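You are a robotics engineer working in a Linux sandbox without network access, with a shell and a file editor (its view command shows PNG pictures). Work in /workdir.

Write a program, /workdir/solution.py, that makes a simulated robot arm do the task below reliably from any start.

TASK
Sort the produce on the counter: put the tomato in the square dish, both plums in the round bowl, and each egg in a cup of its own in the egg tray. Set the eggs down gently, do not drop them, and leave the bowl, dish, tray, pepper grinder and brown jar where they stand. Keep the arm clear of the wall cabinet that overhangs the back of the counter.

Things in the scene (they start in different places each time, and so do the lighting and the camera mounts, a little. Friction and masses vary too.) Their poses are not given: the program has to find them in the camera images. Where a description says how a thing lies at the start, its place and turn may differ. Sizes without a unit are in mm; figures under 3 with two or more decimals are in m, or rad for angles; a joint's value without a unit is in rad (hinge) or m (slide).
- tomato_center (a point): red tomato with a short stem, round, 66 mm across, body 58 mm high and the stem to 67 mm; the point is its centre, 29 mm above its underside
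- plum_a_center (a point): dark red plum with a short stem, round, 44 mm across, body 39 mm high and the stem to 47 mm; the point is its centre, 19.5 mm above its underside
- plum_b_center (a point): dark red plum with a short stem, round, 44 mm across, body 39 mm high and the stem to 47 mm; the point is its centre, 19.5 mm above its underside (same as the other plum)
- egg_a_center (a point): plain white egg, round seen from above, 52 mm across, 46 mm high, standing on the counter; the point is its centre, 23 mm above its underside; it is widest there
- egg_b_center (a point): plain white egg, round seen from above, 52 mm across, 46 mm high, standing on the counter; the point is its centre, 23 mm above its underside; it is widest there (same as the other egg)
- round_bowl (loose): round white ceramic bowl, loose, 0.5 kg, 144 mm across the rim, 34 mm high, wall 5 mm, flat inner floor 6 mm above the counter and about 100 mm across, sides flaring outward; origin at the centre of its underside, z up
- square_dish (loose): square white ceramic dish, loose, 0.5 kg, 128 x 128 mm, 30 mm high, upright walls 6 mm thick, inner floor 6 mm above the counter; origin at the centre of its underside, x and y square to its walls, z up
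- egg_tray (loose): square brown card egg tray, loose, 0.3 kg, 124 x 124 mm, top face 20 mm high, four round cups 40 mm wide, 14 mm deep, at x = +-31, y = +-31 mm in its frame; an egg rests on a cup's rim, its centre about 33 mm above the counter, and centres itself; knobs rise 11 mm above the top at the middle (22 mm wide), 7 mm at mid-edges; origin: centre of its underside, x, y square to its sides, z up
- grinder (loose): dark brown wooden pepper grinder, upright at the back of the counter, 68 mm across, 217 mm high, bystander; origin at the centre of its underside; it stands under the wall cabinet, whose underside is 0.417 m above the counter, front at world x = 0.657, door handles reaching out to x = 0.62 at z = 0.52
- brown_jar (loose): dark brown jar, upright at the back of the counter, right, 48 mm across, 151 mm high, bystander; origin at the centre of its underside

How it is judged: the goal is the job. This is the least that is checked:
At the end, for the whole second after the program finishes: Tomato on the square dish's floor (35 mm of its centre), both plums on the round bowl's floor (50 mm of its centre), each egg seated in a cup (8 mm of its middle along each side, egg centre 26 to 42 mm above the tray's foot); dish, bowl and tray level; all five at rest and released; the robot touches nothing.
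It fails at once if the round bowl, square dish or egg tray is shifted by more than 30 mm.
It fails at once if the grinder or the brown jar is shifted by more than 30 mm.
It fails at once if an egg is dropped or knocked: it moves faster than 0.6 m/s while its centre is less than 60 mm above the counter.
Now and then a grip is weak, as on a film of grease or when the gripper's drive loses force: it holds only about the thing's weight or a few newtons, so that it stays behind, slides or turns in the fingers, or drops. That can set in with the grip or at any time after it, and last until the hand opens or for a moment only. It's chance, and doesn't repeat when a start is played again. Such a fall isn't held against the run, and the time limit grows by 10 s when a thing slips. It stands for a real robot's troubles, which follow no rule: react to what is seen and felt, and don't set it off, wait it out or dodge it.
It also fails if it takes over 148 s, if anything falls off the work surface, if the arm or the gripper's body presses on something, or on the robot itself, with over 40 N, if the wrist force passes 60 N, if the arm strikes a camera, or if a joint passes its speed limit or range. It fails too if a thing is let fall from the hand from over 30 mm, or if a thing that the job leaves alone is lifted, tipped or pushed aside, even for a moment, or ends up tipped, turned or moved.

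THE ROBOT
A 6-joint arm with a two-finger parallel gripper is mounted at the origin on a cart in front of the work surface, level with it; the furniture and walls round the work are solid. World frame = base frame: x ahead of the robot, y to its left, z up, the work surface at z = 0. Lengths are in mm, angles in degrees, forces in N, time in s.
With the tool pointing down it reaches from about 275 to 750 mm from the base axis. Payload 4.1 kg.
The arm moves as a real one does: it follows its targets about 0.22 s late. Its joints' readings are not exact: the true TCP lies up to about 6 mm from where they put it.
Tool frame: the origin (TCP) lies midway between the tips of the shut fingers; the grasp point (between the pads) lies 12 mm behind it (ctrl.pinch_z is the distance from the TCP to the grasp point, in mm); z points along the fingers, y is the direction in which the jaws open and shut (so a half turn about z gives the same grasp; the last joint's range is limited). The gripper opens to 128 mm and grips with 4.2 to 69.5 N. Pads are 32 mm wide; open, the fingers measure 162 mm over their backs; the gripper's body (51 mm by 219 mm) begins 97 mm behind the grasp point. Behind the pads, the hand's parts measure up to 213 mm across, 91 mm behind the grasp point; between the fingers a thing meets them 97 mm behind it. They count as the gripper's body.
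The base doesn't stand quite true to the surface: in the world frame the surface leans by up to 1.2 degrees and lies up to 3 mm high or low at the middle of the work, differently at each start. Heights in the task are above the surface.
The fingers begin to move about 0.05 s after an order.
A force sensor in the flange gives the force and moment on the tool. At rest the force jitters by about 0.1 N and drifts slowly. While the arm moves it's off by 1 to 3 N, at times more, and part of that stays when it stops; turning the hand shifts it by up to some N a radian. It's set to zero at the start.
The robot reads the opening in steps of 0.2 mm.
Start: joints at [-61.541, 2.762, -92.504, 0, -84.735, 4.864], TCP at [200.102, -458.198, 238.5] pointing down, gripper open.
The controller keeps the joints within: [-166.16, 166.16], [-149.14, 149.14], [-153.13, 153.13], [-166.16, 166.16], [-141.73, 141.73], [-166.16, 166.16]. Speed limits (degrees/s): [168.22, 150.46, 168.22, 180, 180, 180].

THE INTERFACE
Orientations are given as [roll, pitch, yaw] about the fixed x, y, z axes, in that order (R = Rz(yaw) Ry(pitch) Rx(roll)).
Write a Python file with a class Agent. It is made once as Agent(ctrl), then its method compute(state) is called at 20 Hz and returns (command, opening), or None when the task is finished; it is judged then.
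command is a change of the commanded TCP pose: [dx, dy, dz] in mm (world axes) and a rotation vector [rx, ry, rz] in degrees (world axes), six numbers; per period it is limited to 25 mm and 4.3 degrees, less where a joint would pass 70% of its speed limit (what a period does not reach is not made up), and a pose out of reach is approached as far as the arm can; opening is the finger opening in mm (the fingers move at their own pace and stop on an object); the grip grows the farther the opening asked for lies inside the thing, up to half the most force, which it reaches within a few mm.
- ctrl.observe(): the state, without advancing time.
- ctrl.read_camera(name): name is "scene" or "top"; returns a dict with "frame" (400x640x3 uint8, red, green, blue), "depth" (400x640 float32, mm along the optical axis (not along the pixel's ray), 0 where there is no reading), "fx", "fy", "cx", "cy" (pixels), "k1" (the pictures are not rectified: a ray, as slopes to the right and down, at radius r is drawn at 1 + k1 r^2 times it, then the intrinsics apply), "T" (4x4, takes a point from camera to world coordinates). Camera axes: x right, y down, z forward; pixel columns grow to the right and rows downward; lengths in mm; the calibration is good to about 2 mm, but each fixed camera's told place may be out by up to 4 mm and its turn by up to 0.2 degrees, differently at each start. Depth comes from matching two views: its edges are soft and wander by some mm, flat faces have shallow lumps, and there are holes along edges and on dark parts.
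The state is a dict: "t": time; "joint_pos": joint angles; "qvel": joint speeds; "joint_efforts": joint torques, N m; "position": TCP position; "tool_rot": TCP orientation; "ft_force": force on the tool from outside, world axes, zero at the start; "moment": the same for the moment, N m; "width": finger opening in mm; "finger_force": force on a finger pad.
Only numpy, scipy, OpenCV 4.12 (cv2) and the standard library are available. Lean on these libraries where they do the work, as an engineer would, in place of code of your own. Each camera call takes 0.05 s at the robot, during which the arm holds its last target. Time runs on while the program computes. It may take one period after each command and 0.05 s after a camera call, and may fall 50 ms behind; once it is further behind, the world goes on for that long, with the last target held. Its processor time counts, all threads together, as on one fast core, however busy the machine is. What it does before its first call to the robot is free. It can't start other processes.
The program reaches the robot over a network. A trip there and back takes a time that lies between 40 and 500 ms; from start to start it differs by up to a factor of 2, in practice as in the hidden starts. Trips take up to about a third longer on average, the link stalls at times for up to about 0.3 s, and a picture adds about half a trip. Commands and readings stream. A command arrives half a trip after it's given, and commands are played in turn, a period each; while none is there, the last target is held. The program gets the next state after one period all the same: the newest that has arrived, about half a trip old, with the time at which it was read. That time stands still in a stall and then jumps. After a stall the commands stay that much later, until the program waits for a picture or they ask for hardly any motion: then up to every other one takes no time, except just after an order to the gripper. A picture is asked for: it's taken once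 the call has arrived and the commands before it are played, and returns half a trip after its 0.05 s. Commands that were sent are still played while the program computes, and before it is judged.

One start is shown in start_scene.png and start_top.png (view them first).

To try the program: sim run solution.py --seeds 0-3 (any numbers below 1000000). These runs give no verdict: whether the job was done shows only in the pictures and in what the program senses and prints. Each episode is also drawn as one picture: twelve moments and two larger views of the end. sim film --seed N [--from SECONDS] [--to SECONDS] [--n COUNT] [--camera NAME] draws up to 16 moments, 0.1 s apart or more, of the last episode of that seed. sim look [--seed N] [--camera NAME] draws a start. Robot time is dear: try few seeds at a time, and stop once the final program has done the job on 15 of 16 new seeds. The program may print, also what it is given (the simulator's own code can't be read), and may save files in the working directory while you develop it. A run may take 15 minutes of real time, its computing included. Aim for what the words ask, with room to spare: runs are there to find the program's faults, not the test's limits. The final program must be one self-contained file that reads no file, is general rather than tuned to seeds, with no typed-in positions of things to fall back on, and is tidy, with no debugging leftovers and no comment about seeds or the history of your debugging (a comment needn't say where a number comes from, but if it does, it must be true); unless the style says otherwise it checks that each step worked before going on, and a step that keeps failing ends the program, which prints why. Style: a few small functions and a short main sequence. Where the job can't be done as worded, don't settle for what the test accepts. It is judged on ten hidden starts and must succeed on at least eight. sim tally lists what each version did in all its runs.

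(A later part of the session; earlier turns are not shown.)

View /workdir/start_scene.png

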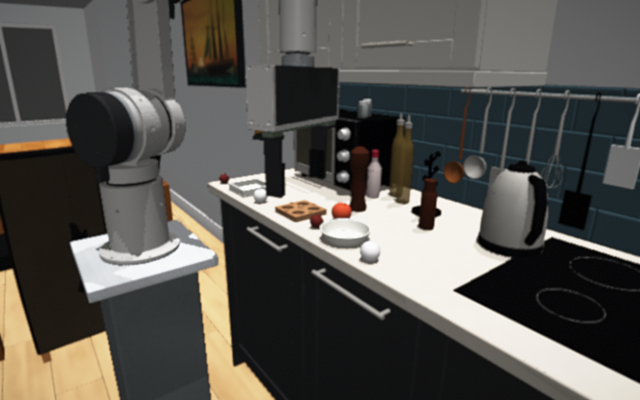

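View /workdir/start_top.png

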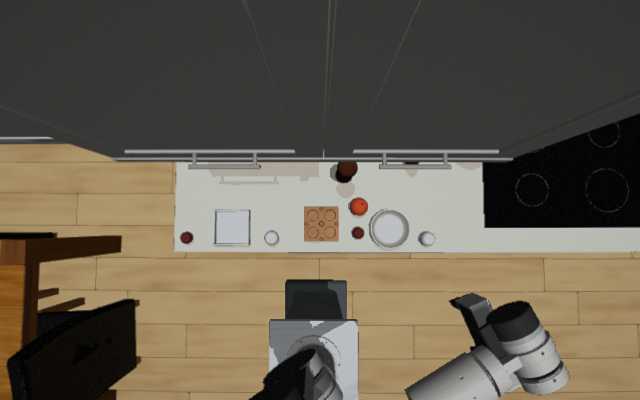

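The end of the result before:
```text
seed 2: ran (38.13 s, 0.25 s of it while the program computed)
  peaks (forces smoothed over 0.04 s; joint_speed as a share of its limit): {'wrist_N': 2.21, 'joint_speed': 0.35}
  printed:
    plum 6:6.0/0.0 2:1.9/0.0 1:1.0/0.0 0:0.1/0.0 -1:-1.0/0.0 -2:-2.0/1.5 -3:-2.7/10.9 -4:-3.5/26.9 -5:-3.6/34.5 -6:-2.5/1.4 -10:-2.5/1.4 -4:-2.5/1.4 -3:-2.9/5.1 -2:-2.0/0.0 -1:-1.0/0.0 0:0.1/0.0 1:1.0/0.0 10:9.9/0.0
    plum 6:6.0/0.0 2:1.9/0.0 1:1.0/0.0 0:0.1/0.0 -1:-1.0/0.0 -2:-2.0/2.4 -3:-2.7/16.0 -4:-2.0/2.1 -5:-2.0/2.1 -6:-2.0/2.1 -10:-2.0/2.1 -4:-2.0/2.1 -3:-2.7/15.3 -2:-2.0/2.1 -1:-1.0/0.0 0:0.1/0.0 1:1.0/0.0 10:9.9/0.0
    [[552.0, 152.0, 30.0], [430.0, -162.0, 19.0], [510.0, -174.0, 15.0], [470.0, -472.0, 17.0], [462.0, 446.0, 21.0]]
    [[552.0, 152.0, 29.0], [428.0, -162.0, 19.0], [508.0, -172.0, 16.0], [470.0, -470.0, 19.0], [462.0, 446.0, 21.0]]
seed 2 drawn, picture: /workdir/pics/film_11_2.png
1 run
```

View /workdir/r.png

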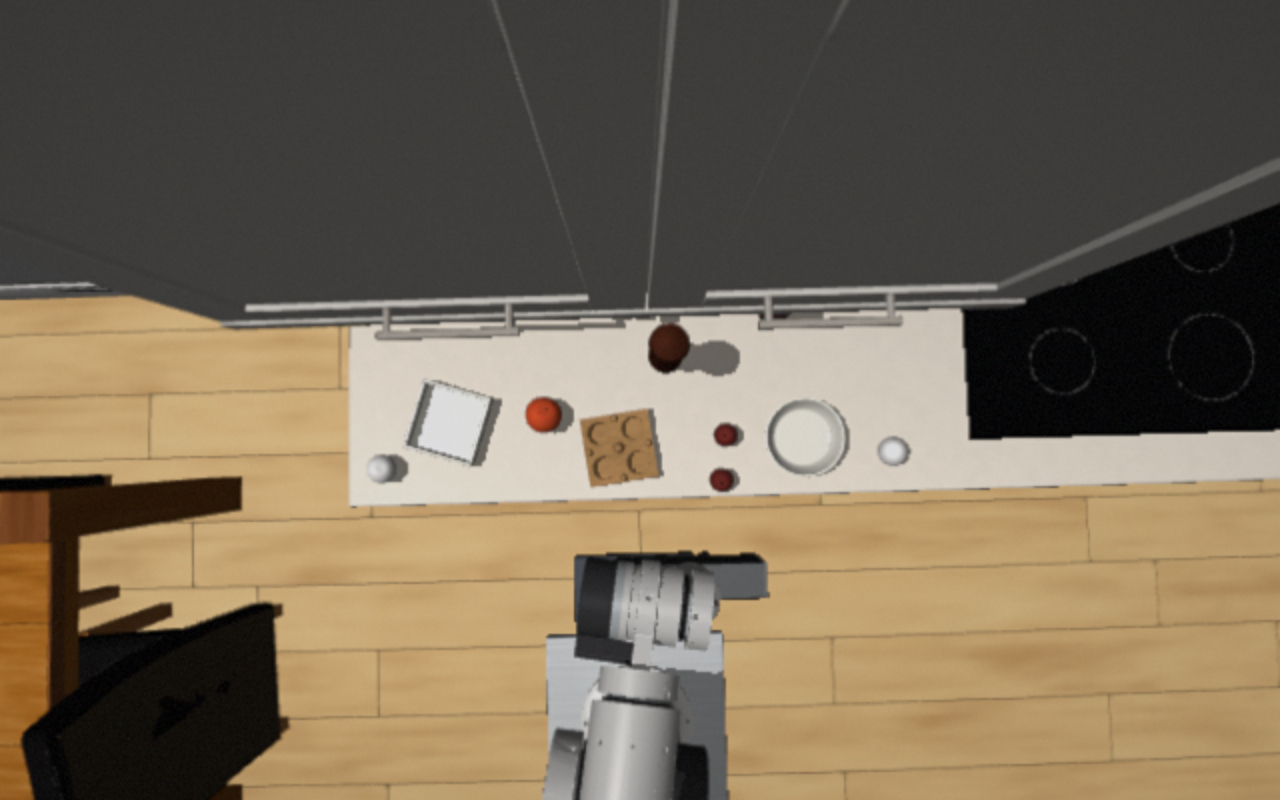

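```bash
cd /workdir; cat > p3.py <<'E'

    def go(self, goal, speed, until=lambda: False):
        """Move and wait for the arm to be there; tell whether the condition cut it short."""
        if (yield from self.move(goal, speed, until)):
            return True
        there = lambda: norm(self.state["position"] - self.position) < 1 + speed / 100
        if not (yield from self.wait(3, lambda: there() or until())):
            raise Failure(f"the arm does not get to {goal.round()}")
        return until()

    def lower(self, height, speed, force):
        """Go down to a height, or until pushed back with that force; tell whether it was."""
        rest = self.state["ft_force"][2]
        touched = yield from self.go(with_height(self.pose, height), speed,
                                     lambda: self.state["ft_force"][2] - rest > force)
        if touched:
            yield self.command(with_height(self.pose, min(self.height() + 0.3, self.pose[2] + 20)))
        return touched

    def fingers(self, opening):
        """Work the fingers slowly, so that they do not knock what they meet."""
        for self.opening in np.linspace(self.opening, opening, 2 + int(abs(opening - self.opening) / 3)):
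            yield np.zeros(6), self.opening

    def grips(self):
        return self.state["finger_force"] > 15

    def empty(self):
        return self.state["width"] < self.opening + 2


# ---------------------------------------------------------------- planning

def outline(item):
    """Points round a fruit's or an egg's waist, shoulder and top."""
    r, h = item.kind.radius, item.kind.half_height
    return item.centre + np.vstack([at_height(circle(a * r, 24), b * h) for a, b in ((1, 0), (0.7, 0.7), (0.1, 1.3))])


def fixtures(view, containers):
    """Points on the containers, on the tall things behind them, and across the hidden back."""
    rings = {"bowl": [(circle(r), h) for r, h in ((72, 34), (67, 34), (61, 24), (55, 14))],
             "dish": [(square(64), 30), (square(58), 30)],
             "tray": [(square(62), 20), (circle(11, 12), 31)] + [(k + circle(6, 8), 27) for k in circle(54, 4)]}
    points = [at_height(box.xy + turned(ring, box.angle), h) for name, box in containers.items() for ring, h in rings[name]]
    x, _, height = np.moveaxis(view.points, -1, 0)
    tall = ndimage.binary_opening(view.searched & (x > LANE_X) & (height > 100) & (height < 250))
    hidden = np.mgrid[CABINET_X:CABINET_X + 1, -720:720:15, 220:221].reshape(3, -1).T
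    return np.vstack(points + [view.points[tall] - [15, 0, 0], hidden])


def clearance(points, pose, opening):
    """Least distance from the hand's fingers and body to the points; negative if they meet."""
    x, y, z = hand_rotation(pose).apply(points - pose[:3], inverse=True).T
    gaps = np.vstack([np.c_[abs(x) - 16, abs(abs(y) - opening / 2 - 8.5) - 8.5, z],
                      np.c_[abs(x) - 26, abs(y) - 110, z + 100]])
    return (norm(np.maximum(gaps, 0)) + np.minimum(gaps.max(axis=1), 0)).min()


def best_hold(item, points, play):
    """The roomiest way to have the fingers round an item, with that play on either side."""
    points = points[norm(points[:, :2] - item.centre[:2]) < 150]
    opening = 2 * (item.kind.radius + play)
    holds = []
    for yaw in range(-90, 91, 10):
        axes = hand_rotation(np.r_[item.centre, yaw]).as_matrix()
        pose = np.r_[item.centre + GRIP_DEPTH * axes[:, 2], yaw]
        lowest = pose[2] - abs(axes[2, :2]) @ [16, opening / 2 + 17]
        room = min(clearance(points, pose, opening), 2 * lowest, 16) - abs(yaw) / 100
        holds.append(Hold(room, pose, opening))
    return max(holds, key=lambda hold: hold.room)


def plan_pick(item, points):
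    holds = [(best_hold(item, points, play), play) for play in (14, 9, 5)]
    return max((hold._replace(room=min(hold.room, play)) for hold, play in holds), key=lambda hold: hold.room)


def plan_place(kind, spots, others, points):
    """The hold at that one of the spots which leaves both item and hand the most room."""
    holds = []
    for spot in spots:
        hold = best_hold(Item(kind, spot), points, RELEASE_PLAY)
        gap = min([norm(o.centre - spot) - o.kind.radius - kind.radius for o in others] + [30])
        holds.append(hold._replace(room=min(hold.room, gap) + gap / 20))
    return max(holds, key=lambda hold: hold.room)


def home_spots(kind, containers):
    box = containers[kind.home]
    offsets = {TOMATO: np.zeros((1, 2)), PLUM: circle(25, 12), EGG: CUPS}[kind]
    return at_height(box.xy + turned(offsets, box.angle), SEAT if kind is EGG else FLOOR + kind.half_height)


def is_home(item, containers):
    spots = home_spots(item.kind, containers)
    tolerance = {TOMATO: 30, PLUM: 26, EGG: 9}[item.kind]
    return norm(spots - item.centre).min() < tolerance + 2 and item.centre[2] < spots[0, 2] + 9


def resting(item, containers):
    """The item at the height of what it lies on; the measured height is kept where it is propped up."""
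    reach = {name: turned(item.centre[:2] - box.xy, -box.angle) for name, box in containers.items()}
    inside = norm(reach["bowl"]) < 72 or abs(reach["dish"]).max() < 64
    level = item.kind.half_height + (FLOOR if inside else 0)
    if abs(reach["tray"]).max() < 62:
        level = item.kind.half_height + SEAT - EGG.half_height
    return item if item.centre[2] > level + 8 else Item(item.kind, at_height(item.centre[:2], level))


def route(start, goal, points, opening):
    """Straight there, or by the front lane where the hand would pass close to something tall."""
    if min(clearance(points, pose, opening) for pose in np.linspace(start, goal, 25)) > 8:
        return [goal]
    return [np.minimum(pose, [LANE_X, np.inf, np.inf, np.inf]) for pose in (start, goal)] + [goal]


# ---------------------------------------------------------------- the job

def travel(arm, goal, points, speed, until=lambda: False):
    """Rise and cross to above the goal; tell whether the condition cut it short."""
    start, goal = with_height(arm.pose, TRAVEL), with_height(goal, TRAVEL)
    if (yield from arm.move(start, 150, until)):
        return True
    for pose in route(start, goal, points, arm.opening)[:-1]:
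        if (yield from arm.move(pose, speed, until)):
            return True
    return (yield from arm.go(goal, speed, until))


def touch_counter(arm, points):
    """Correct the counter's height, as the camera gives it, by feeling for it at a free spot."""
    spots = np.mgrid[LANE_X - 40:LANE_X + 41:20, -300:301:10].reshape(2, -1).T
    room = norm(spots[:, None] - points[:, :2]).min(axis=1) * (spatial.KDTree(points[:1]).query(points[:1])[0] + 1)
E
python3 - <<'E'
s=open('p3.py').read()
s=s[:s.index('def touch_counter')]+'''def touch_counter(arm, view, points):
    """Correct the counter's height, as the camera gives it, by feeling for it at a free spot."""
    free = 2 * ndimage.distance_transform_edt(~ndimage.binary_fill_holes(view.maps()[0] > 12))
    merit = np.minimum(free, 55) * (abs(GRID[..., 0] - LANE_X) < 55) - norm(GRID - [LANE_X, -100]) / 20
    arm.opening = 10
    yield from travel(arm, np.r_[GRID.reshape(-1, 2)[merit.argmax()], 0, 0], points, FAST)
    yield from arm.lower(15, 100, 10)
    if not (yield from arm.lower(-15, CREEP, 2.5)) or arm.pose[2] > 14:
        raise Failure("the counter is not where the camera shows it")
    print("touch", arm.pose.round(1)) #DBG
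    arm.plane[2] += arm.pose[2] - 0.5
    arm.pose = with_height(arm.pose, 0.5)


def pick(arm, kind, hold, points):
    """Take hold of an item; tell whether the grip is firm and as wide as the item."""
    arm.opening = hold.opening
    yield from travel(arm, hold.pose, points, FAST)
    if ((yield from arm.lower(hold.pose[2] + GRIP_DEPTH + kind.half_height, 120, 10))
            or (yield from arm.lower(hold.pose[2], 40 if hold.room > 7 else 10, 6))):
        print(f"the fingers met something on the way down to the {kind.name}")
        if arm.pose[2] > hold.pose[2] + 6:
            return False
    for _ in range(2):
        yield from arm.fingers(2 * kind.radius - SQUEEZE)
        if (yield from arm.wait(1, arm.grips)) and abs(arm.state["width"] - 2 * kind.radius) < 9:
            return True
        print(f"no firm grip on the {kind.name}")
        yield from release(arm, hold.opening)
    return False


def release(arm, opening):
    yield from arm.fingers(opening)
    if not (yield from arm.wait(2, lambda: arm.state["width"] > opening - 3)):
        raise Failure("the fingers do not open")


def place(arm, hold, points):
    """Carry the item over, lower it until it is felt to rest and let go; tell whether it got there."""
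    if (yield from travel(arm, hold.pose, points, CARRY, arm.empty)):
        return False
    touched = yield from arm.lower(hold.pose[2] + 9, 80, 8)
    if not touched and not arm.empty():
        touched = yield from arm.lower(hold.pose[2] - 8, CREEP, 2)
    print("  set", touched, round(arm.pose[2] - hold.pose[2], 1)) #DBG
    arrived = not arm.empty()
    yield from release(arm, hold.opening)
    return arrived


def next_move(arm, todo, items, containers, fixed):
    """Item, pick, place and obstacles of the best move: roomy ones first, then near ones."""
    moves = []
    for item in sorted(todo, key=lambda item: norm(item.centre[:2] - arm.pose[:2])):
        others = [other for other in items if other is not item]
        points = np.vstack([fixed] + [outline(other) for other in others])
        source = plan_pick(item, points)
        target = plan_place(item.kind, home_spots(item.kind, containers), others, points)
        moves.append((item, source, target, points))
        if source.room > 10 and target.room > 0:
            return moves[-1]
    return max(moves, key=lambda move: move[1].room + min(move[2].room, 0))


class Agent:
    def __init__(self, ctrl):
        self.ctrl, self.arm, self.commands = ctrl, None, self.sort_produce()

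    def compute(self, state):
        if self.arm:
            self.arm.state = state
        try:
            return next(self.commands, None)
        except Failure as failure:
            print("stopped:", failure)
            return None

    def sort_produce(self):
        view = View(self.ctrl, 4)
        containers = find_containers(view)
        fixed = fixtures(view, containers)
        arm = self.arm = Arm(self.ctrl.observe(), view.plane)
        yield from touch_counter(arm, view, fixed)
        for _ in range(12):
            items = [resting(item, containers) for item in find_produce(view)]
            todo = [item for item in items if not is_home(item, containers)]
            print("%.1f see" % arm.state["t"], len(items), [(i.kind.name, min(i.centre - home_spots(i.kind, containers), key=norm).round().tolist()) for i in find_produce(view) if norm(i.centre[:2]-containers[i.kind.home].xy)<75]) #DBG
            if not todo:
                if len(items) < 5:
                    raise Failure("missing")
                print("all sorted")
                return
            item, source, target, points = next_move(arm, todo, items, containers, fixed)
            print(" ", item.kind.name, source.pose.round(), round(source.room, 1), "->", target.pose.round(), round(target.room, 1)) #DBG
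            if (yield from pick(arm, item.kind, source, points)) and not (yield from place(arm, target, points)):
                print(f"the {item.kind.name} slipped from the fingers")
            yield from travel(arm, np.r_[LOOKOUT_X, np.clip(arm.pose[1], -450, 350), 0, 0], points, FAST)
            view = View(self.ctrl, 3, view.plane)
'''
a=open('p1.py').read(); b=open('p2.py').read(); b=b[:b.index('\n    def arrived')]
a=a.replace('''# the region searched
''','''# the region searched

CABINET_X, HANDLES_X = 657, 620
WRIST_LENGTH = 400  # from the fingertips to the wrist's axis
LANE_X = 490        # here the hand can turn freely in front of the tall things
LOOKOUT_X = 320     # here the arm does not hide the counter
TRAVEL = 95         # height of the fingertips between places
GRIP_DEPTH = 9      # fingertips below an item's centre
SQUEEZE = 16        # opening asked for, below an item's width
RELEASE_PLAY = 3    # between an item and each finger when letting go
FAST, CARRY, CREEP = 350, 220, 4    # mm/s
TURN_SPEED = 70     # degrees/s
PERIOD = 0.05
''').replace('Container = n','Hold = namedtuple("Hold", "room pose opening")\nContainer = n').replace('def circle','def with_height(pose, height):\n    return np.r_[pose[:2], height, pose[3]]\n\n\ndef circle')
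open('solution.py','w').write(a+b+s)
E
cat > dbg_tail.py <<'E'

import pickle
_c=Agent.compute
def compute(s,st):
    r=_c(s,st); a=s.arm
    if a is None: return r
    if not hasattr(s,'log'): s.log=[]; s.last=None
    s.log.append([st['t'],*a.pose,a.height(),*st['ft_force'],a.opening,st['width'],st['finger_force'],*st['joint_pos']])
    if a.opening in (28,36,50):
        k=(int(st['finger_force']>15)+int(st['finger_force']>.1), st['width'])
        if s.last is not None and (k[0]!=s.last[0] or abs(k[1]-s.last[1])>1.5) or s.last is None and k[0]==2:
            print('    t%.2f w%.1f f%.1f at'%(st['t'],st['width'],st['finger_force']),st['position'][:2].round(),round(a.height())); s.last=k
    else: s.last=None
    if r is None:
        n=int(abs(VIEWS[0].cam['T'][1,3])*1000); print('id',n); pickle.dump((np.array(s.log),[{k:(np.float32(x) if k in('points',) else x) for k,x in v.__dict__.items()} for v in VIEWS]),open('data/r%d.pkl'%n,'wb'))
    return r
Agent.compute=compute
VIEWS=[];_v=View.__init__
def vi(s,*a): _v(s,*a); VIEWS.append(s)
View.__init__=vi
E
cat > run.sh <<'E'
cat solution.py dbg_tail.py > dbg.py; sim run dbg.py --seeds $1 | tee -a all.log
E
time sh run.sh 0-2
```

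```text
seed 0: ran (88.98 s, 1.93 s of it while the program computed)
  peaks (forces smoothed over 0.04 s; joint_speed as a share of its limit): {'wrist_N': 24.53, 'joint_speed': 0.52}
  printed:
    touch [436.  -46.    1.6   0. ]
    10.3 see 5 []
      tomato [ 474. -126.   20.   50.] 14 -> [542. 284.  26. -40.] 8.7
        t15.69 w62.5 f34.8 at [ 474. -126.] 20
      set True 0.3
    26.3 see 5 [('tomato', [-2.0, 2.0, 2.0])]
      plum [520. 402.  10. -60.] 14 -> [ 511. -326.   16.    0.] 3.9
        t32.21 w41.3 f34.8 at [520. 402.] 11
        t32.37 w41.1 f11.0 at [520. 402.] 11
        t32.77 w40.7 f34.8 at [518. 400.] 15
      set True 3.6
    43.2 see 5 [('tomato', [-2.0, 2.0, 2.0]), ('plum', [-5.0, 2.0, -6.0])]
      plum [ 478. -200.   10.  -50.] 14 -> [ 461. -326.   16.    0.] 1.1
        t48.67 w41.5 f34.8 at [ 478. -200.] 11
      set True -0.4
        t55.57 w40.9 f34.7 at [ 461. -326.] 15
        t55.62 w41.9 f0.0 at [ 461. -326.] 15
        t55.67 w43.9 f0.0 at [ 461. -326.] 16
        t55.72 w45.8 f0.3 at [ 461. -326.] 16
        t55.76 w48.2 f0.4 at [ 461. -326.] 16
        t55.87 w49.8 f0.4 at [ 461. -326.] 16
        t56.12 w50.0 f0.1 at [ 460. -326.] 18
    57.8 see 5 [('tomato', [-2.0, 2.0, 4.0]), ('plum', [-5.0, 2.0, -5.0]), ('plum', [-0.0, -6.0, -4.0])]
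      egg [ 508. -472.   14.    0.] 14 -> [588.  28.  24. -10.] 3.3
        t63.16 w49.1 f34.8 at [ 508. -472.] 14
      set True 2.8
    73.4 see 5 [('tomato', [-2.0, 2.0, 3.0]), ('plum', [-5.0, 2.0, -4.0]), ('plum', [-0.0, -6.0, -4.0]), ('egg', [-2.0, 0.0, 1.0])]
      egg [456.  96.  14.   0.] 14 -> [520. -28.  24. -10.] 3.2
        t78.75 w49.3 f35.2 at [456.  96.] 14
      set True 4.5
    86.9 see 5 [('tomato', [-2.0, 2.0, 4.0]), ('plum', [-5.0, 2.0, -4.0]), ('plum', [-0.0, -6.0, -5.0]), ('egg', [0.0, -0.0, -1.0]), ('egg', [-0.0, 0.0, 1.0])]
    all sorted
    id 10896
seed 1: ran (80.97 s, 2.07 s of it while the program computed)
  peaks (forces smoothed over 0.04 s; joint_speed as a share of its limit): {'wrist_N': 19.0, 'joint_speed': 0.45}
  printed:
    touch [ 482. -166.    3.    0.]
    9.5 see 5 []
      plum [ 430. -112.   10.    0.] 14 -> [539.  34.  16.   0.] 3.9
        t14.40 w40.9 f34.8 at [ 430. -112.] 11
      set True 0.3
    23.7 see 5 [('plum', [-1.0, 6.0, -3.0])]
      egg [448. 136.  14. -80.] 14 -> [ 497. -239.   24.    0.] 2.5
        t29.59 w49.7 f24.4 at [448. 136.] 14
      set True 9.7
    37.3 see 5 [('plum', [-1.0, 6.0, -4.0]), ('egg', [1.0, -5.0, -1.0])]
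      plum [ 472. -424.   10.    0.] 14 -> [489.  34.  16.   0.] 2.7
        t42.82 w40.9 f21.8 at [ 472. -424.] 11
      set True 8.3
    51.2 see 5 [('plum', [-5.0, 8.0, -2.0]), ('plum', [0.0, -4.0, -4.0]), ('egg', [1.0, -3.0, -3.0])]
      egg [ 540. -120.   14.    0.] 14 -> [ 560. -301.   24.    0.] 1.9
        t56.58 w49.3 f34.8 at [ 540. -120.] 14
      set True 9.3
    63.6 see 5 [('plum', [-5.0, 8.0, -3.0]), ('plum', [0.0, -4.0, -3.0]), ('egg', [1.0, -3.0, 0.0]), ('egg', [-1.0, -7.0, -0.0])]
      tomato [510. 426.  20.   0.] 14 -> [506. 248.  26.  40.] 8.7
        t70.33 w63.1 f34.6 at [510. 426.] 20
      set True 1.3
    79.0 see 5 [('tomato', [-2.0, 12.0, -4.0]), ('plum', [-5.0, 8.0, -4.0]), ('plum', [0.0, -4.0, -4.0]), ('egg', [1.0, -3.0, -2.0]), ('egg', [-1.0, -7.0, -1.0])]
    all sorted
    id 5662
seed 2: ran (87.36 s, 1.96 s of it while the program computed)
  peaks (forces smoothed over 0.04 s; joint_speed as a share of its limit): {'wrist_N': 19.16, 'joint_speed': 0.39}
  printed:
    touch [528.  -94.   -4.3   0. ]
    11.9 see 5 []
      plum [ 510. -174.   10.   30.] 14 -> [ 475. -314.   16.    0.] 3.9
        t17.15 w40.9 f34.8 at [ 510. -174.] 11
      set True 0.8
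    26.1 see 5 [('plum', [-1.0, 6.0, -6.0])]
      plum [ 430. -162.   10.    0.] 14 -> [ 525. -314.   17.    0.] 2.8
        t31.52 w41.1 f34.8 at [ 430. -162.] 11
      set True 0.2
        t38.82 w41.1 f34.8 at [ 525. -314.] 16
        t38.96 w41.5 f13.9 at [ 525. -314.] 16
        t39.02 w43.0 f0.0 at [ 525. -314.] 16
        t39.07 w45.2 f0.2 at [ 525. -314.] 16
        t39.12 w47.8 f0.5 at [ 525. -314.] 16
        t39.22 w49.7 f0.4 at [ 525. -314.] 16
        t39.52 w50.0 f0.0 at [ 525. -314.] 17
    41.4 see 5 [('plum', [1.0, 6.0, -3.0]), ('plum', [-4.0, -4.0, -4.0])]
      egg [ 470. -470.   14.    0.] 14 -> [455.  44.  24.  10.] 2.9
        t46.93 w49.5 f18.5 at [ 470. -470.] 14
      set True 4.0
    56.4 see 5 [('plum', [-4.0, -4.0, -3.0]), ('plum', [1.0, 6.0, -2.0]), ('egg', [-1.0, 2.0, -1.0])]
      tomato [554. 152.  20.  20.] 14 -> [544. 322.  26.  30.] 9.1
        t61.74 w62.7 f35.0 at [554. 152.] 20
      set True 0.4
    70.8 see 5 [('tomato', [-2.0, 0.0, -3.0]), ('plum', [1.0, 6.0, -1.0]), ('plum', [-4.0, -4.0, -3.0]), ('egg', [-1.0, 2.0, -0.0])]
      egg [462. 446.  14.   0.] 14 -> [525.  -8.  24.  10.] 2.9
        t75.93 w49.3 f34.8 at [462. 446.] 14
      set True 4.0
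    85.4 see 5 [('tomato', [-2.0, 0.0, -3.0]), ('plum', [1.0, 6.0, -2.0]), ('plum', [-4.0, -4.0, -3.0]), ('egg', [1.0, 0.0, -1.0]), ('egg', [1.0, 2.0, 1.0])]
    all sorted
    id 32939
seed 0 drawn, picture: /workdir/pics/film_14_0.png
seed 1 drawn, picture: /workdir/pics/film_14_1.png
seed 2 drawn, picture: /workdir/pics/film_14_2.png
3 run

real	2m41.924s
user	0m0.038s
sys	0m0.011s
```

View /workdir/pics/film_14_1.png

```bash
cd /workdir; cat > lg.py <<'E'
import pickle,sys,numpy as np
np.set_printoptions(suppress=True,linewidth=200,threshold=99999)
L,V=pickle.load(open(f'data/r{sys.argv[1]}.pkl','rb'))
for a in sys.argv[2:]:
    a,b=map(float,a.split('-')); print(L[(L[:,0]>a)&(L[:,0]<b)][::2,[0,3,5,6,7,8,9,10,11]].round(1))
E
python3 lg.py 5662 32.5-36 46.5-49.6; python3 lg.py 32939 52.3-55
cat > end.py <<'E'
import pickle,sys
from solution import *
R=[]
for n in sys.argv[1:]:
    L,V=pickle.load(open(f'data/r{n}.pkl','rb')); vs=[]
    for d in (V[0],V[-1]): v=View.__new__(View); v.__dict__=d; vs.append(v)
    cs=find_containers(vs[0])
    R.append(np.hstack([np.clip(v.sample(v.rgb,c.xy-patch(110,1)*.8,25)*200,0,255).astype('uint8')[...,::-1] for c in cs.values() for v in vs]))
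cv2.imwrite('r.png',np.vstack(R))
E
python3 end.py 10896 5662 32939
```

View /workdir/r.png

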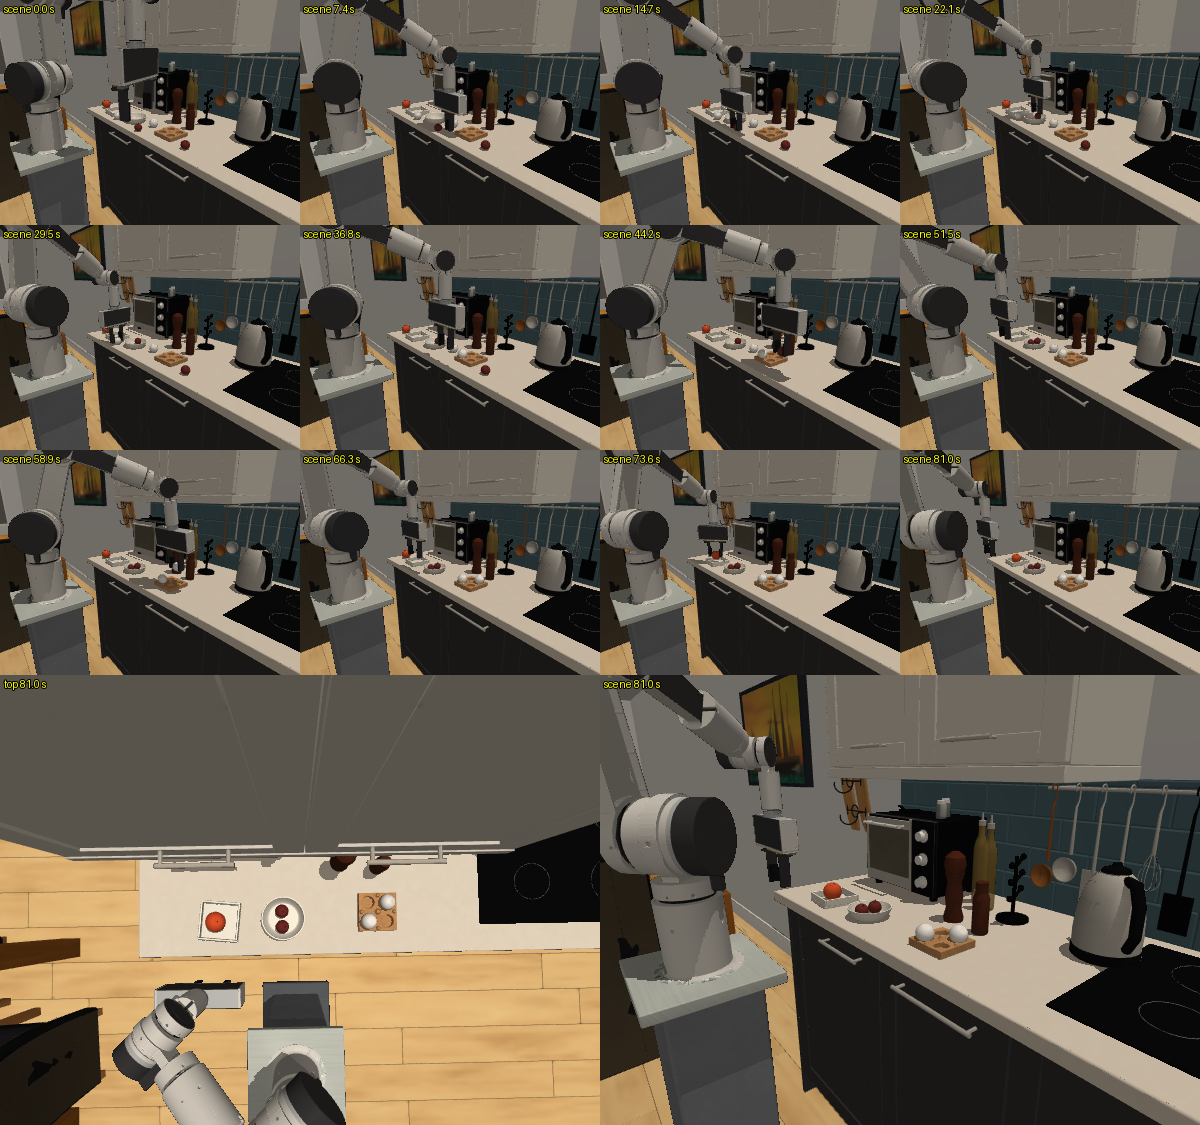

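```text
[[32.5 95.  94.3  2.2  4.  -0.7 36.  49.1 34.7]
 [32.6 95.  93.7  2.5  4.1 -1.  36.  49.1 34.7]
 [32.7 95.  93.3  1.9  4.1 -0.  36.  49.1 34.7]
 [32.8 95.  93.6  1.6  5.1 -0.3 36.  49.1 34.8]
 [32.9 92.5 94.1  1.8  5.3  0.1 36.  49.1 34.7]
 [33.  85.3 94.6  1.5  5.3 -0.3 36.  49.1 34.7]
 [33.1 77.6 94.9  1.3  5.3 -0.2 36.  49.1 34.7]
 [33.2 69.8 94.2  1.5  5.   0.9 36.  49.1 34.7]
 [33.3 62.1 89.8  1.6  5.1  0.8 36.  49.1 34.7]
 [33.4 54.3 81.1  2.5  5.3  0.6 36.  49.1 34.8]
 [33.5 46.6 72.9  1.4  5.9  0.2 36.  49.1 34.7]
 [33.6 38.8 65.5  2.1  4.7  0.5 36.  49.1 34.7]
 [33.7 33.5 57.9  1.5  5.5 -0.1 36.  49.1 34.8]
 [33.8 33.  51.6  2.2  5.2  0.  36.  49.1 34.7]
 [33.9 33.  44.2  1.7  4.7  0.4 36.  49.1 34.7]
 [34.  33.  37.2  1.6  4.7 -0.9 36.  49.1 34.8]
 [34.1 32.9 34.1  2.   5.   0.7 36.  49.1 34.7]
 [34.2 32.5 33.8  1.7  4.7  0.9 36.  49.1 34.7]
 [34.3 32.1 33.8  1.5  4.9  0.4 36.  49.1 34.7]
 [34.4 31.7 33.7  1.7  5.   0.8 36.  49.1 34.7]
 [34.5 31.3 33.6  1.9  5.   1.5 36.  49.1 34.7]
 [34.6 33.7 33.3  2.   5.   4.5 36.  49.1 34.7]
 [34.7 33.7 33.   1.8  5.   9.  41.5 49.1 34.7]
 [34.8 33.7 32.9  1.9  4.3  9.9 47.  49.1 34.8]
 [34.9 33.7 33.   2.2  4.   6.9 52.5 49.1 34.8]
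 [35.  33.7 33.2  2.5  3.8  4.5 58.  49.1 34.8]
 [35.1 33.7 33.2  1.9  5.1  0.2 58.  51.5  0. ]
 [35.2 34.1 33.2  1.7  5.1  0.4 58.  56.5  0. ]
 [35.3 39.1 33.3  1.8  4.8  0.5 58.  57.8  0. ]
 [35.4 50.8 33.5  2.   4.9  0.5 58.  58.   0. ]
 [35.5 64.4 34.   2.1  4.6 -0.1 58.  58.   0. ]
 [35.6 78.  37.5  2.1  4.9 -0.7 58.  58.   0. ]
 [35.7 89.7 46.   1.9  4.9 -1.1 58.  58.   0. ]
 [35.8 94.6 58.8  2.1  5.6 -0.7 58.  58.   0. ]
 [35.9 95.  72.7  2.   5.2  1.1 58.  58.   0. ]]
[[46.5 92.5 95.   1.8  5.   0.1 28.  40.4 34.8]
 [46.6 85.3 94.9  1.7  4.6  0.1 28.  40.4 34.8]
 [46.7 77.6 94.9  1.7  4.5 -0.3 28.  40.4 34.8]
 [46.8 69.9 93.5  2.1  4.7  0.5 28.  40.4 34.7]
 [46.9 62.2 88.5  2.2  5.1  0.8 28.  40.4 34.7]
 [47.  54.5 79.9  1.3  5.2  0.7 28.  40.4 34.8]
 [47.1 46.7 72.5  2.1  5.7  0.1 28.  40.4 34.7]
 [47.2 39.  64.9  1.3  5.2  0.7 28.  40.4 34.8]
 [47.3 31.3 57.7  1.7  5.5  0.7 28.  40.4 34.8]
 [47.4 26.  50.3  2.3  4.6  0.7 28.  40.4 34.7]
 [47.5 25.5 42.6  2.5  5.3  0.6 28.  40.4 34.8]
 [47.6 25.5 35.1  2.3  5.   0.2 28.  40.4 34.7]
 [47.7 25.5 29.2  2.1  5.4 -0.2 28.  40.4 34.8]
 [47.8 25.4 26.6  2.2  4.2  1.3 28.  40.4 35.7]
 [47.9 25.  26.5  1.9  4.9  0.3 28.  40.4 35. ]
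 [48.  24.6 26.4  2.3  5.1  0.4 28.  40.4 34.8]
 [48.1 24.2 26.2  1.9  5.1  0.6 28.  40.4 34.8]
 [48.2 23.8 26.   2.5  5.1  0.7 28.  40.4 34.9]
 [48.3 23.4 25.5  2.5  4.9  1.2 28.  40.4 35.2]
 [48.4 23.  25.   2.9  4.5  2.3 28.  40.4 35.8]
 [48.5 24.8 24.5  3.2  4.5  3.5 28.  40.4 36.5]
 [48.6 24.8 24.1  3.   3.6  4.3 30.8 40.4 37. ]
 [48.7 24.8 23.8  3.5  3.6  5.1 36.2 40.4 37.5]
 [48.8 24.8 23.9  4.   3.8  5.1 41.8 40.4 37.5]
 [48.9 24.8 24.   3.6  4.3  3.2 47.2 40.4 36.3]
 [49.  24.8 24.3  2.9  3.2  1.7 50.  41.7  1. ]
 [49.1 24.8 24.5  2.7  3.5  1.  50.  46.3  0.7]
 [49.2 26.7 24.6  2.7  4.   1.  50.  49.5  0.5]
 [49.3 35.7 24.6  2.6  4.   0.6 50.  49.8  0.5]
 [49.4 49.3 24.7  2.9  4.3 -0.1 50.  50.   0.5]
 [49.5 63.4 26.6  2.4  4.2 -0.5 50.  50.   0.1]]
[[52.3 31.7 33.7 -0.   2.3 -0.  36.  49.1 34.8]
 [52.4 31.3 33.5 -0.3  1.9 -0.3 36.  49.1 34.7]
 [52.5 30.9 33.  -0.1  2.1 -0.1 36.  49.1 34.8]
 [52.6 30.5 32.4 -0.6  2.2  0.1 36.  49.1 34.8]
 [52.7 30.1 31.8 -0.4  1.7 -0.1 36.  49.1 34.7]
 [52.8 29.7 31.3 -0.6  1.9 -0.2 36.  49.1 34.7]
 [52.9 29.3 30.9 -0.7  1.5 -0.1 36.  49.1 34.8]
 [53.  28.9 30.6 -0.3  1.8 -0.3 36.  49.1 34.8]
 [53.1 28.6 30.1 -0.6  2.2 -0.1 36.  49.1 34.8]
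 [53.2 28.2 29.8 -0.6  2.1 -0.1 36.  49.1 34.8]
 [53.3 27.8 29.3 -0.9  2.1 -0.1 36.  49.1 34.7]
 [53.4 27.4 29.  -0.4  2.2 -0.2 36.  49.1 34.7]
 [53.5 27.  28.6 -0.4  2.1 -0.4 36.  49.1 34.7]
 [53.6 26.6 28.2 -0.6  2.3  0.4 36.  49.1 34.7]
 [53.7 26.2 27.9  0.1  2.4  1.6 36.  49.1 34.8]
 [53.8 28.  27.6 -0.1  2.7  2.7 36.  49.1 34.8]
 [53.9 28.  27.3  0.4  2.5  4.5 41.5 49.1 34.8]
 [54.  28.  27.2  0.4  2.7  4.9 47.  49.1 34.7]
 [54.1 28.  27.3  1.5  2.5  4.7 52.5 49.1 34.7]
 [54.2 28.  27.5  1.5  2.4  3.  58.  49.1 34.7]
 [54.3 28.  27.7 -0.7  1.8  0.2 58.  51.5  0. ]
 [54.4 28.4 27.8 -0.2  1.9  0.1 58.  56.7  0. ]
 [54.5 33.8 27.8 -0.4  1.9 -0.1 58.  57.8  0. ]
 [54.6 46.6 27.9  0.   2.2  0.1 58.  58.   0. ]
 [54.7 61.5 28.5 -0.1  2.3 -0.4 58.  58.   0. ]
 [54.8 76.4 32.1 -0.5  2.1 -1.  58.  58.   0. ]
 [54.9 89.2 41.5 -1.2  1.6 -0.8 58.  58.   0. ]]
```

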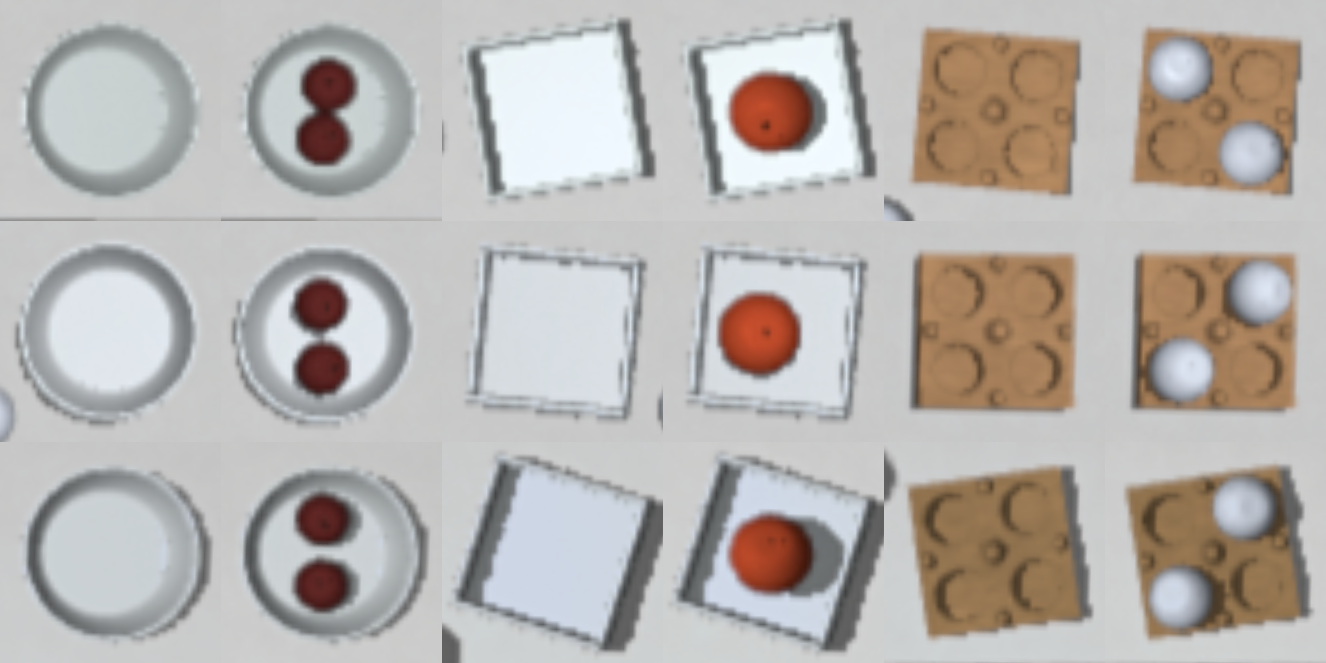

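```bash
cd /workdir; python3 - <<'E'
s=open('solution.py').read()
def rep(a,b):
    global s
    assert s.count(a)==1,a
    s=s.replace(a,b)
def between(a,b,new):
    global s
    i=s.index(a); j=s.index(b,i) if b else len(s); s=s[:i]+new+s[j:]
rep("                items.append(Item(kind, at_height(xy, level)))","""                eye = view.cam["T"][:3, 3]
                items.append(Item(kind, at_height(xy + (eye[:2] - xy) * (level - MAP_HEIGHT) / eye[2], level)))""")
rep("GRID, 25)","GRID, MAP_HEIGHT)")
rep("# the region searched\n","# the region searched\nMAP_HEIGHT = 25     # the level at which pictures are laid over it\n")
rep("        self.position = np.array(state","        self.offset, self.evidence = np.zeros(2), []\n        self.position = np.array(state")
rep("position = pose[:3] + [0, 0, self.plane @ [*pose[:2], 1]]","position = pose[:3] + [*-self.offset, self.plane @ [*pose[:2], 1]]")
rep("    def grips(self):",'''    def calibrate(self, pick_yaw, place_yaw, miss):
        """Learn how far the camera sees the hand from its target, from an item's miss of its spot.

        The jaws centre an item between them, but along the pads it keeps the error of the pick.
        """
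        effect = np.eye(2) - np.outer(turned([1, 0], place_yaw), turned([1, 0], pick_yaw))
        self.evidence.append(np.c_[effect, miss + effect @ self.offset])
        rows = np.vstack(self.evidence + [0.5 * np.eye(2, 3)])
        self.offset = np.linalg.lstsq(rows[:, :2], rows[:, 2], rcond=None)[0]
        print("  miss", miss.round(1), "offset", self.offset.round(1)) #DBG

    def grips(self):''')
rep('"room pose opening"','"room pose opening centre"'); rep("Hold(room, pose, opening)","Hold(room, pose, opening, item.centre)")
between("def home_spots","def resting",'''def home_spots(kind, containers):
    box = containers[kind.home]
    offsets = {TOMATO: np.zeros((1, 2)), PLUM: np.vstack([circle(25, 12), circle(32, 12)]), EGG: CUPS}[kind]
    return at_height(box.xy + turned(offsets, box.angle), SEAT if kind is EGG else FLOOR + kind.half_height)


def misplaced(items, containers):
    """The items still to be moved, including a plum that leaves no room in the bowl for the other."""
    def off(item):
        middles = home_spots(EGG, containers)[:, :2] if item.kind is EGG else [containers[item.kind.home].xy]
        return norm(middles - item.centre[:2]).min()

    astray = [off(item) > item.kind.tolerance or item.centre[2] > home_spots(item.kind, containers)[0, 2] for item in items]
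    plum_to_come = any(out and item.kind is PLUM for item, out in zip(items, astray))
    return [item for item, out in zip(items, astray) if out or (plum_to_come and item.kind is PLUM and off(item) < 13)]


''')
rep("count home","count home tolerance");rep('1, "dish")','1, "dish", 30)');rep('2, "bowl")','2, "bowl", 43)');rep('2, "tray")','2, "tray", 10)')
rep("# ---------------------------------------------------------------- the job",'''def carry_height(kind, start, goal, points):
    """As low as safely clears what lies along the way, so that an item that slips falls little."""
    low = points[points[:, 2] < 100]
    near = ((low[:, :2] > np.minimum(start[:2], [min(goal[0], LANE_X), goal[1]]) - 60)
            & (low[:, :2] < np.maximum(start[:2], goal[:2]) + 60)).all(axis=1)
    return low[near, 2].max(initial=0) + 15 + kind.half_height - GRIP_DEPTH


# ---------------------------------------------------------------- the job''')
rep("def travel(arm, goal, points, speed, until=lambda: False):","def travel(arm, goal, points, speed=FAST, height=TRAVEL, until=lambda: False):")
rep("with_height(arm.pose, TRAVEL), with_height(goal, TRAVEL)","with_height(arm.pose, height), with_height(goal, height)")
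s=s.replace("points, FAST)","points)")
rep("def place(arm, hold, points)","def place(arm, kind, hold, points)")
rep("points, CARRY, arm.empty","points, CARRY, carry_height(kind, arm.pose, hold.pose, points), arm.empty")
rep("hold.pose[2] + 9, 80, 8","hold.pose[2] + 11, 60, 6")
rep("key=lambda item: norm(item.centre[:2] - arm.pose[:2])","key=lambda item: (item.kind is EGG, norm(item.centre[:2] - arm.pose[:2]))")
rep("roomy ones first, then near ones.","roomy ones first, eggs last, else the nearest.")
rep("source.room > 10 and target.room > 0","source.room > 10 and target.room > -2")
between("        for _ in range(12):",None,'''        items = [resting(item, containers) for item in find_produce(view)]
        for _ in range(12):
            todo = misplaced(items, containers)
            if not todo:
                break
            item, source, target, points = next_move(arm, todo, items, containers, fixed)
            print("%.1f" % arm.state["t"], len(items), item.kind.name, source.pose.round(), round(source.room, 1), "->", target.pose.round(), round(target.room, 1)) #DBG
            placed = (yield from pick(arm, item.kind, source, points)) and (yield from place(arm, item.kind, target, points))
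            yield from travel(arm, np.r_[LOOKOUT_X, np.clip(arm.pose[1], -450, 350), 0, 0], points)
            view = View(self.ctrl, 3, view.plane)
            items = [resting(item, containers) for item in find_produce(view)]
            miss = min((seen.centre[:2] - target.centre[:2] for seen in items), key=norm)
            if placed and item.kind is not EGG and norm(miss) < 15:
                arm.calibrate(source.pose[3], target.pose[3], miss)
        print("END", len(todo), len(items), [(i.kind.name, min(i.centre - home_spots(i.kind, containers), key=norm).round().tolist()) for i in find_produce(view)]) #DBG
''')
open('solution.py','w').write(s)
E
sed -i 's/if a.opening in (28,36,50):/if a.opening in (28,36,50) and (s.last is not None or st["width"]>a.opening+3):/' dbg_tail.py
sh run.sh 3-10
```

```text
seed 3: ran (94.58 s, 1.68 s of it while the program computed)
  peaks (forces smoothed over 0.04 s; joint_speed as a share of its limit): {'wrist_N': 27.1, 'joint_speed': 0.46}
  printed:
    touch [436.   48.   -3.2   0. ]
    12.0 5 tomato [ 450. -178.   20.   20.] 14 -> [514. 304.  26. -30.] 9.1
        t17.44 w62.1 f34.8 at [ 450. -178.] 21
        t17.63 w61.6 f14.6 at [ 450. -178.] 21
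        t17.88 w61.0 f34.8 at [ 448. -177.] 25
      set True 4.0
      miss [ -6.1 -11.6] offset [-8.8 -4.3]
    27.6 5 plum [428. 444.  10.   0.] 14 -> [537. -50.  16.   0.] 3.9
        t33.02 w41.3 f34.8 at [437. 448.] 11
      set True 0.2
      miss [1.2 5.9] offset [-11.4  -1.6]
    44.8 5 plum [ 486. -484.   10.    0.] 14 -> [487. -50.  16.   0.] 2.8
        t51.06 w41.7 f34.6 at [ 498. -483.] 11
      set True 1.8
      miss [-5. -0.] offset [-11.4  -1.6]
    61.5 5 egg [ 548. -181.   14.  -30.] 14 -> [ 548. -290.   24.   10.] 2.8
        t67.15 w49.7 f34.8 at [ 560. -179.] 14
      set True 5.7
    75.1 5 egg [480. 166.  14. -50.] 14 -> [ 504. -366.   24.   10.] 2.6
        t81.45 w48.7 f34.8 at [492. 168.] 14
      set True 5.5
    END 0 5 [('tomato', [-6.0, -11.0, -4.0]), ('plum', [2.0, -0.0, -1.0]), ('plum', [1.0, 6.0, -4.0]), ('egg', [-0.0, -5.0, -2.0]), ('egg', [-0.0, -5.0, -3.0])]
    id 22209
seed 4: ran (88.91 s, 1.5 s of it while the program computed)
  peaks (forces smoothed over 0.04 s; joint_speed as a share of its limit): {'wrist_N': 30.44, 'joint_speed': 0.37}
  printed:
    touch [ 496.  -178.     5.9    0. ]
    9.1 5 plum [ 567. -171.   11.  -10.] 14 -> [ 493. -308.   16.    0.] 3.9
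        t14.23 w41.9 f24.6 at [ 567. -171.] 11
      set True 4.3
      miss [-3.1  7.1] offset [-0.2  5.1]
    22.3 5 plum [ 425. -199.   10.    0.] 14 -> [ 543. -308.   17.    0.] 2.8
        t27.95 w41.3 f35.0 at [ 426. -204.] 11
      set True 0.5
      miss [ 3.  -0.4] offset [-0.2  4.9]
    38.0 5 tomato [510.  98.  20.   0.] 14 -> [472. 286.  26. -40.] 9.4
        t44.53 w62.7 f34.4 at [510.  93.] 20
      set True 0.4
      miss [-1.6 -9.9] offset [-8.4  3.5]
    53.7 5 egg [452. 443.  14.   0.] 14 -> [535. -36.  24. -20.] 3.4
        t59.51 w49.3 f26.6 at [460. 440.] 14
      set True 3.8
    70.2 5 egg [ 500. -443.   14.   40.] 14 -> [457. -76.  24. -20.] 3.4
        t76.90 w50.2 f17.7 at [ 508. -447.] 14
      set True 3.7
    END 0 5 [('tomato', [-2.0, -10.0, -1.0]), ('plum', [3.0, -0.0, -2.0]), ('plum', [-3.0, 7.0, -6.0]), ('egg', [-1.0, 0.0, -2.0]), ('egg', [1.0, 0.0, -4.0])]
    id 3863
seed 5: ran (97.37 s, 1.87 s of it while the program computed)
  peaks (forces smoothed over 0.04 s; joint_speed as a share of its limit): {'wrist_N': 18.46, 'joint_speed': 0.38}
  printed:
    touch [ 436.  -186.     7.9    0. ]
    8.9 5 tomato [ 484. -464.   20.    0.] 14 -> [494.  24.  26.  40.] 8.7
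        t14.46 w63.2 f34.7 at [ 484. -465.] 21
      set True 1.8
      miss [-4.   3.5] offset [-3.6  1. ]
    25.2 5 plum [456. 203.  10.  50.] 14 -> [ 515. -300.   16.    0.] 3.9
        t30.89 w40.7 f34.8 at [460. 201.] 11
      set True 0.5
      miss [1.1 0.9] offset [-2.8  1.2]
    43.2 5 plum [494. 466.  10.   0.] 14 -> [ 465. -300.   16.    0.] 2.8
        t50.40 w41.7 f34.8 at [497. 464.] 11
      set True 2.1
      miss [-3.1  5. ] offset [-0.9  3. ]
    63.0 5 egg [472. -86.  14.  70.] 14 -> [545. 347.  24.   0.] 2.5
        t68.72 w48.5 f34.7 at [473. -90.] 15
      set True 6.8
    78.8 5 egg [ 563. -161.   14.    0.] 14 -> [483. 285.  24.   0.] 2.5
        t85.24 w48.9 f34.7 at [ 564. -164.] 15
      set True 7.0
    END 0 5 [('tomato', [-4.0, 3.0, 3.0]), ('plum', [-1.0, 3.0, -4.0]), ('plum', [-3.0, 5.0, -6.0]), ('egg', [1.0, 3.0, 1.0]), ('egg', [1.0, 2.0, 3.0])]
    id 31916
seed 6: ran (91.22 s, 1.53 s of it while the program computed)
  peaks (forces smoothed over 0.04 s; joint_speed as a share of its limit): {'wrist_N': 21.74, 'joint_speed': 0.5}
  printed:
    touch [ 436.  -132.     1.1    0. ]
    10.2 5 plum [ 552. -125.   10.  -30.] 14 -> [507. -22.  16.   0.] 3.9
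        t15.65 w41.3 f34.8 at [ 553. -125.] 11
      set True 0.9
      miss [-1.  0.] offset [-0.4 -0.3]
    24.9 5 plum [470. 103.  10. -50.] 14 -> [457. -22.  16.   0.] 2.7
        t30.77 w40.7 f34.8 at [470. 103.] 11
      set True 1.1
      miss [-3.1 -2. ] offset [-2.1 -1.5]
    40.5 5 tomato [ 470. -465.   20.   30.] 14 -> [498. 280.  26.  30.] 9.1
        t46.81 w63.8 f34.8 at [ 473. -464.] 21
      set True 1.0
      miss [-3.9 -2. ] offset [-2.3 -1.5]
    59.4 5 egg [522. 438.  14.   0.] 14 -> [ 501. -293.   24.    0.] 2.5
        t65.13 w49.1 f34.8 at [525. 439.] 15
      set True 12.1
    75.0 5 egg [ 478. -197.   14.  -40.] 14 -> [ 564. -355.   24.    0.] 1.7
        t80.58 w49.3 f35.0 at [ 480. -196.] 15
      set True 6.9
    END 0 5 [('tomato', [-4.0, -2.0, -1.0]), ('plum', [2.0, -2.0, -3.0]), ('plum', [-3.0, -2.0, -2.0]), ('egg', [3.0, -3.0, 0.0]), ('egg', [1.0, -2.0, -1.0])]
    id 32156
seed 7: ran (92.36 s, 2.03 s of it while the program computed)
  peaks (forces smoothed over 0.04 s; joint_speed as a share of its limit): {'wrist_N': 14.54, 'joint_speed': 0.45}
  printed:
    touch [ 5.32e+02  9.40e+01 -2.00e-01  0.00e+00]
    11.2 5 tomato [466. 394.  20.   0.] 14 -> [ 532. -282.   26.   40.] 9.4
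        t17.19 w64.4 f21.2 at [466. 394.] 21
      set True 1.0
      miss [1.7 8.1] offset [-1.7  5.6]
    29.2 5 egg [ 452. -436.   14.    0.] 14 -> [453. 210.  24. -20.] 3.4
        t34.80 w50.2 f18.7 at [ 454. -443.] 15
      set True 7.9
    44.8 5 egg [450.  99.  14.   0.] 14 -> [531. 250.  24. -20.] 3.4
        t50.56 w49.3 f34.8 at [452.  93.] 15
      set True 8.0
    58.8 5 plum [ 460. -127.   10.   20.] 9.5 -> [555. -36.  16.   0.] 3.9
        t65.05 w41.3 f34.8 at [ 462. -133.] 11
      set True 0.1
      miss [-0.8 -4.1] offset [-3.7  3.4]
    74.6 5 plum [ 522. -155.   10.   60.] 14 -> [505. -36.  16.   0.] 2.7
        t80.69 w41.1 f34.8 at [ 526. -159.] 11
      set True 1.0
      miss [ 1. -2.] offset [-4.1  2.6]
    END 0 5 [('tomato', [2.0, 8.0, -1.0]), ('plum', [1.0, -2.0, -2.0]), ('plum', [-1.0, -4.0, -5.0]), ('egg', [-1.0, 0.0, 1.0]), ('egg', [-1.0, 4.0, 3.0])]
    id 19184
seed 8: stopped at 12.82 s: the force at the wrist passed 60 N (12.82 s, 0.86 s of it while the program computed)
  peaks (forces smoothed over 0.04 s; joint_speed as a share of its limit): {'wrist_N': 60.3, 'joint_speed': 0.28}
  printed:
    touch [436.  -90.   -5.9   0. ]
    12.4 5 plum [ 550. -103.   10.  -10.] 14 -> [513.  22.  16.   0.] 3.9
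seed 9: ran (95.62 s, 1.63 s of it while the program computed)
  peaks (forces smoothed over 0.04 s; joint_speed as a share of its limit): {'wrist_N': 21.29, 'joint_speed': 0.45}
  printed:
    touch [510. -88.   2.   0.]
    10.4 5 plum [ 446. -131.   10.    0.] 14 -> [ 513. -282.   16.    0.] 3.9
        t15.50 w41.5 f34.8 at [ 446. -131.] 11
      set True 0.3
      miss [1.  5.4] offset [0.  4.4]
    25.3 5 plum [536. 157.  10. -50.] 14 -> [ 463. -282.   16.    0.] 2.8
        t31.78 w41.5 f34.8 at [536. 153.] 11
      set True 0.6
      miss [-1.1  1.1] offset [-1.2  4.6]
    42.6 5 tomato [446. 458.  20.   0.] 14 -> [490.  30.  26.  40.] 9.4
        t49.74 w64.2 f21.6 at [447. 453.] 20
        t49.92 w64.4 f10.9 at [447. 453.] 20
        t50.27 w63.2 f34.8 at [446. 452.] 27
      set True 3.9
      miss [ 2.1 -2.2] offset [0.9 4.2]
    59.3 5 egg [ 536. -161.   14.   30.] 14 -> [552. 256.  24.  10.] 3.2
        t65.13 w49.5 f34.9 at [ 535. -165.] 14
      set True 5.4
    75.2 5 egg [ 478. -411.   14.   50.] 14 -> [484. 312.  24.  10.] 3.2
        t82.13 w49.1 f27.3 at [ 477. -416.] 14
      set True 5.6
    END 0 5 [('tomato', [2.0, -4.0, -2.0]), ('plum', [1.0, 5.0, -5.0]), ('plum', [-1.0, 1.0, -4.0]), ('egg', [-0.0, 2.0, -0.0]), ('egg', [0.0, 2.0, 3.0])]
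    id 4142
seed 10: ran (90.11 s, 1.62 s of it while the program computed)
  peaks (forces smoothed over 0.04 s; joint_speed as a share of its limit): {'wrist_N': 19.91, 'joint_speed': 0.48}
  printed:
    touch [440.  -90.   -2.9   0. ]
    11.2 5 tomato [ 502. -152.   20.    0.] 14 -> [ 472. -338.   26.   40.] 9.4
        t16.17 w62.1 f34.8 at [ 502. -152.] 20
      set True 1.1
      miss [ 2.3 10.1] offset [-2.   7.1]
    24.9 5 plum [ 583. -139.   11.    0.] 14 -> [557. 332.  16.   0.] 3.9
        t30.91 w41.1 f34.8 at [ 585. -146.] 11
      set True -0.5
      miss [ 1.1 -9.1] offset [-6.8  1.6]
    42.2 5 plum [502. 446.  10. -50.] 14 -> [507. 332.  16.   0.] 2.8
        t47.69 w40.5 f34.8 at [509. 445.] 11
      set True 1.2
      miss [-3.  -0.9] offset [-8.6  0.6]
    57.2 5 egg [498. 161.  14. -50.] 14 -> [476.  -3.  24.  10.] 3.5
        t62.68 w50.2 f18.9 at [507. 160.] 14
      set True 4.8
    70.4 5 egg [ 440. -484.   14.    0.] 14 -> [524.  71.  24.  10.] 3.5
        t76.62 w48.9 f34.8 at [ 449. -485.] 14
      set True 1.9
    END 0 5 [('tomato', [2.0, 10.0, -1.0]), ('plum', [-1.0, -1.0, -5.0]), ('plum', [4.0, 3.0, -3.0]), ('egg', [2.0, -1.0, -1.0]), ('egg', [-2.0, -1.0, -2.0])]
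    id 21183
seed 3 drawn, picture: /workdir/pics/film_22_3.png
seed 4 drawn, picture: /workdir/pics/film_22_4.png
seed 5 drawn, picture: /workdir/pics/film_22_5.png
seed 6 drawn, picture: /workdir/pics/film_22_6.png
seed 7 drawn, picture: /workdir/pics/film_22_7.png
seed 8 drawn, picture: /workdir/pics/film_22_8.png
seed 9 drawn, picture: /workdir/pics/film_22_9.png
seed 10 drawn, picture: /workdir/pics/film_22_10.png
8 run
```

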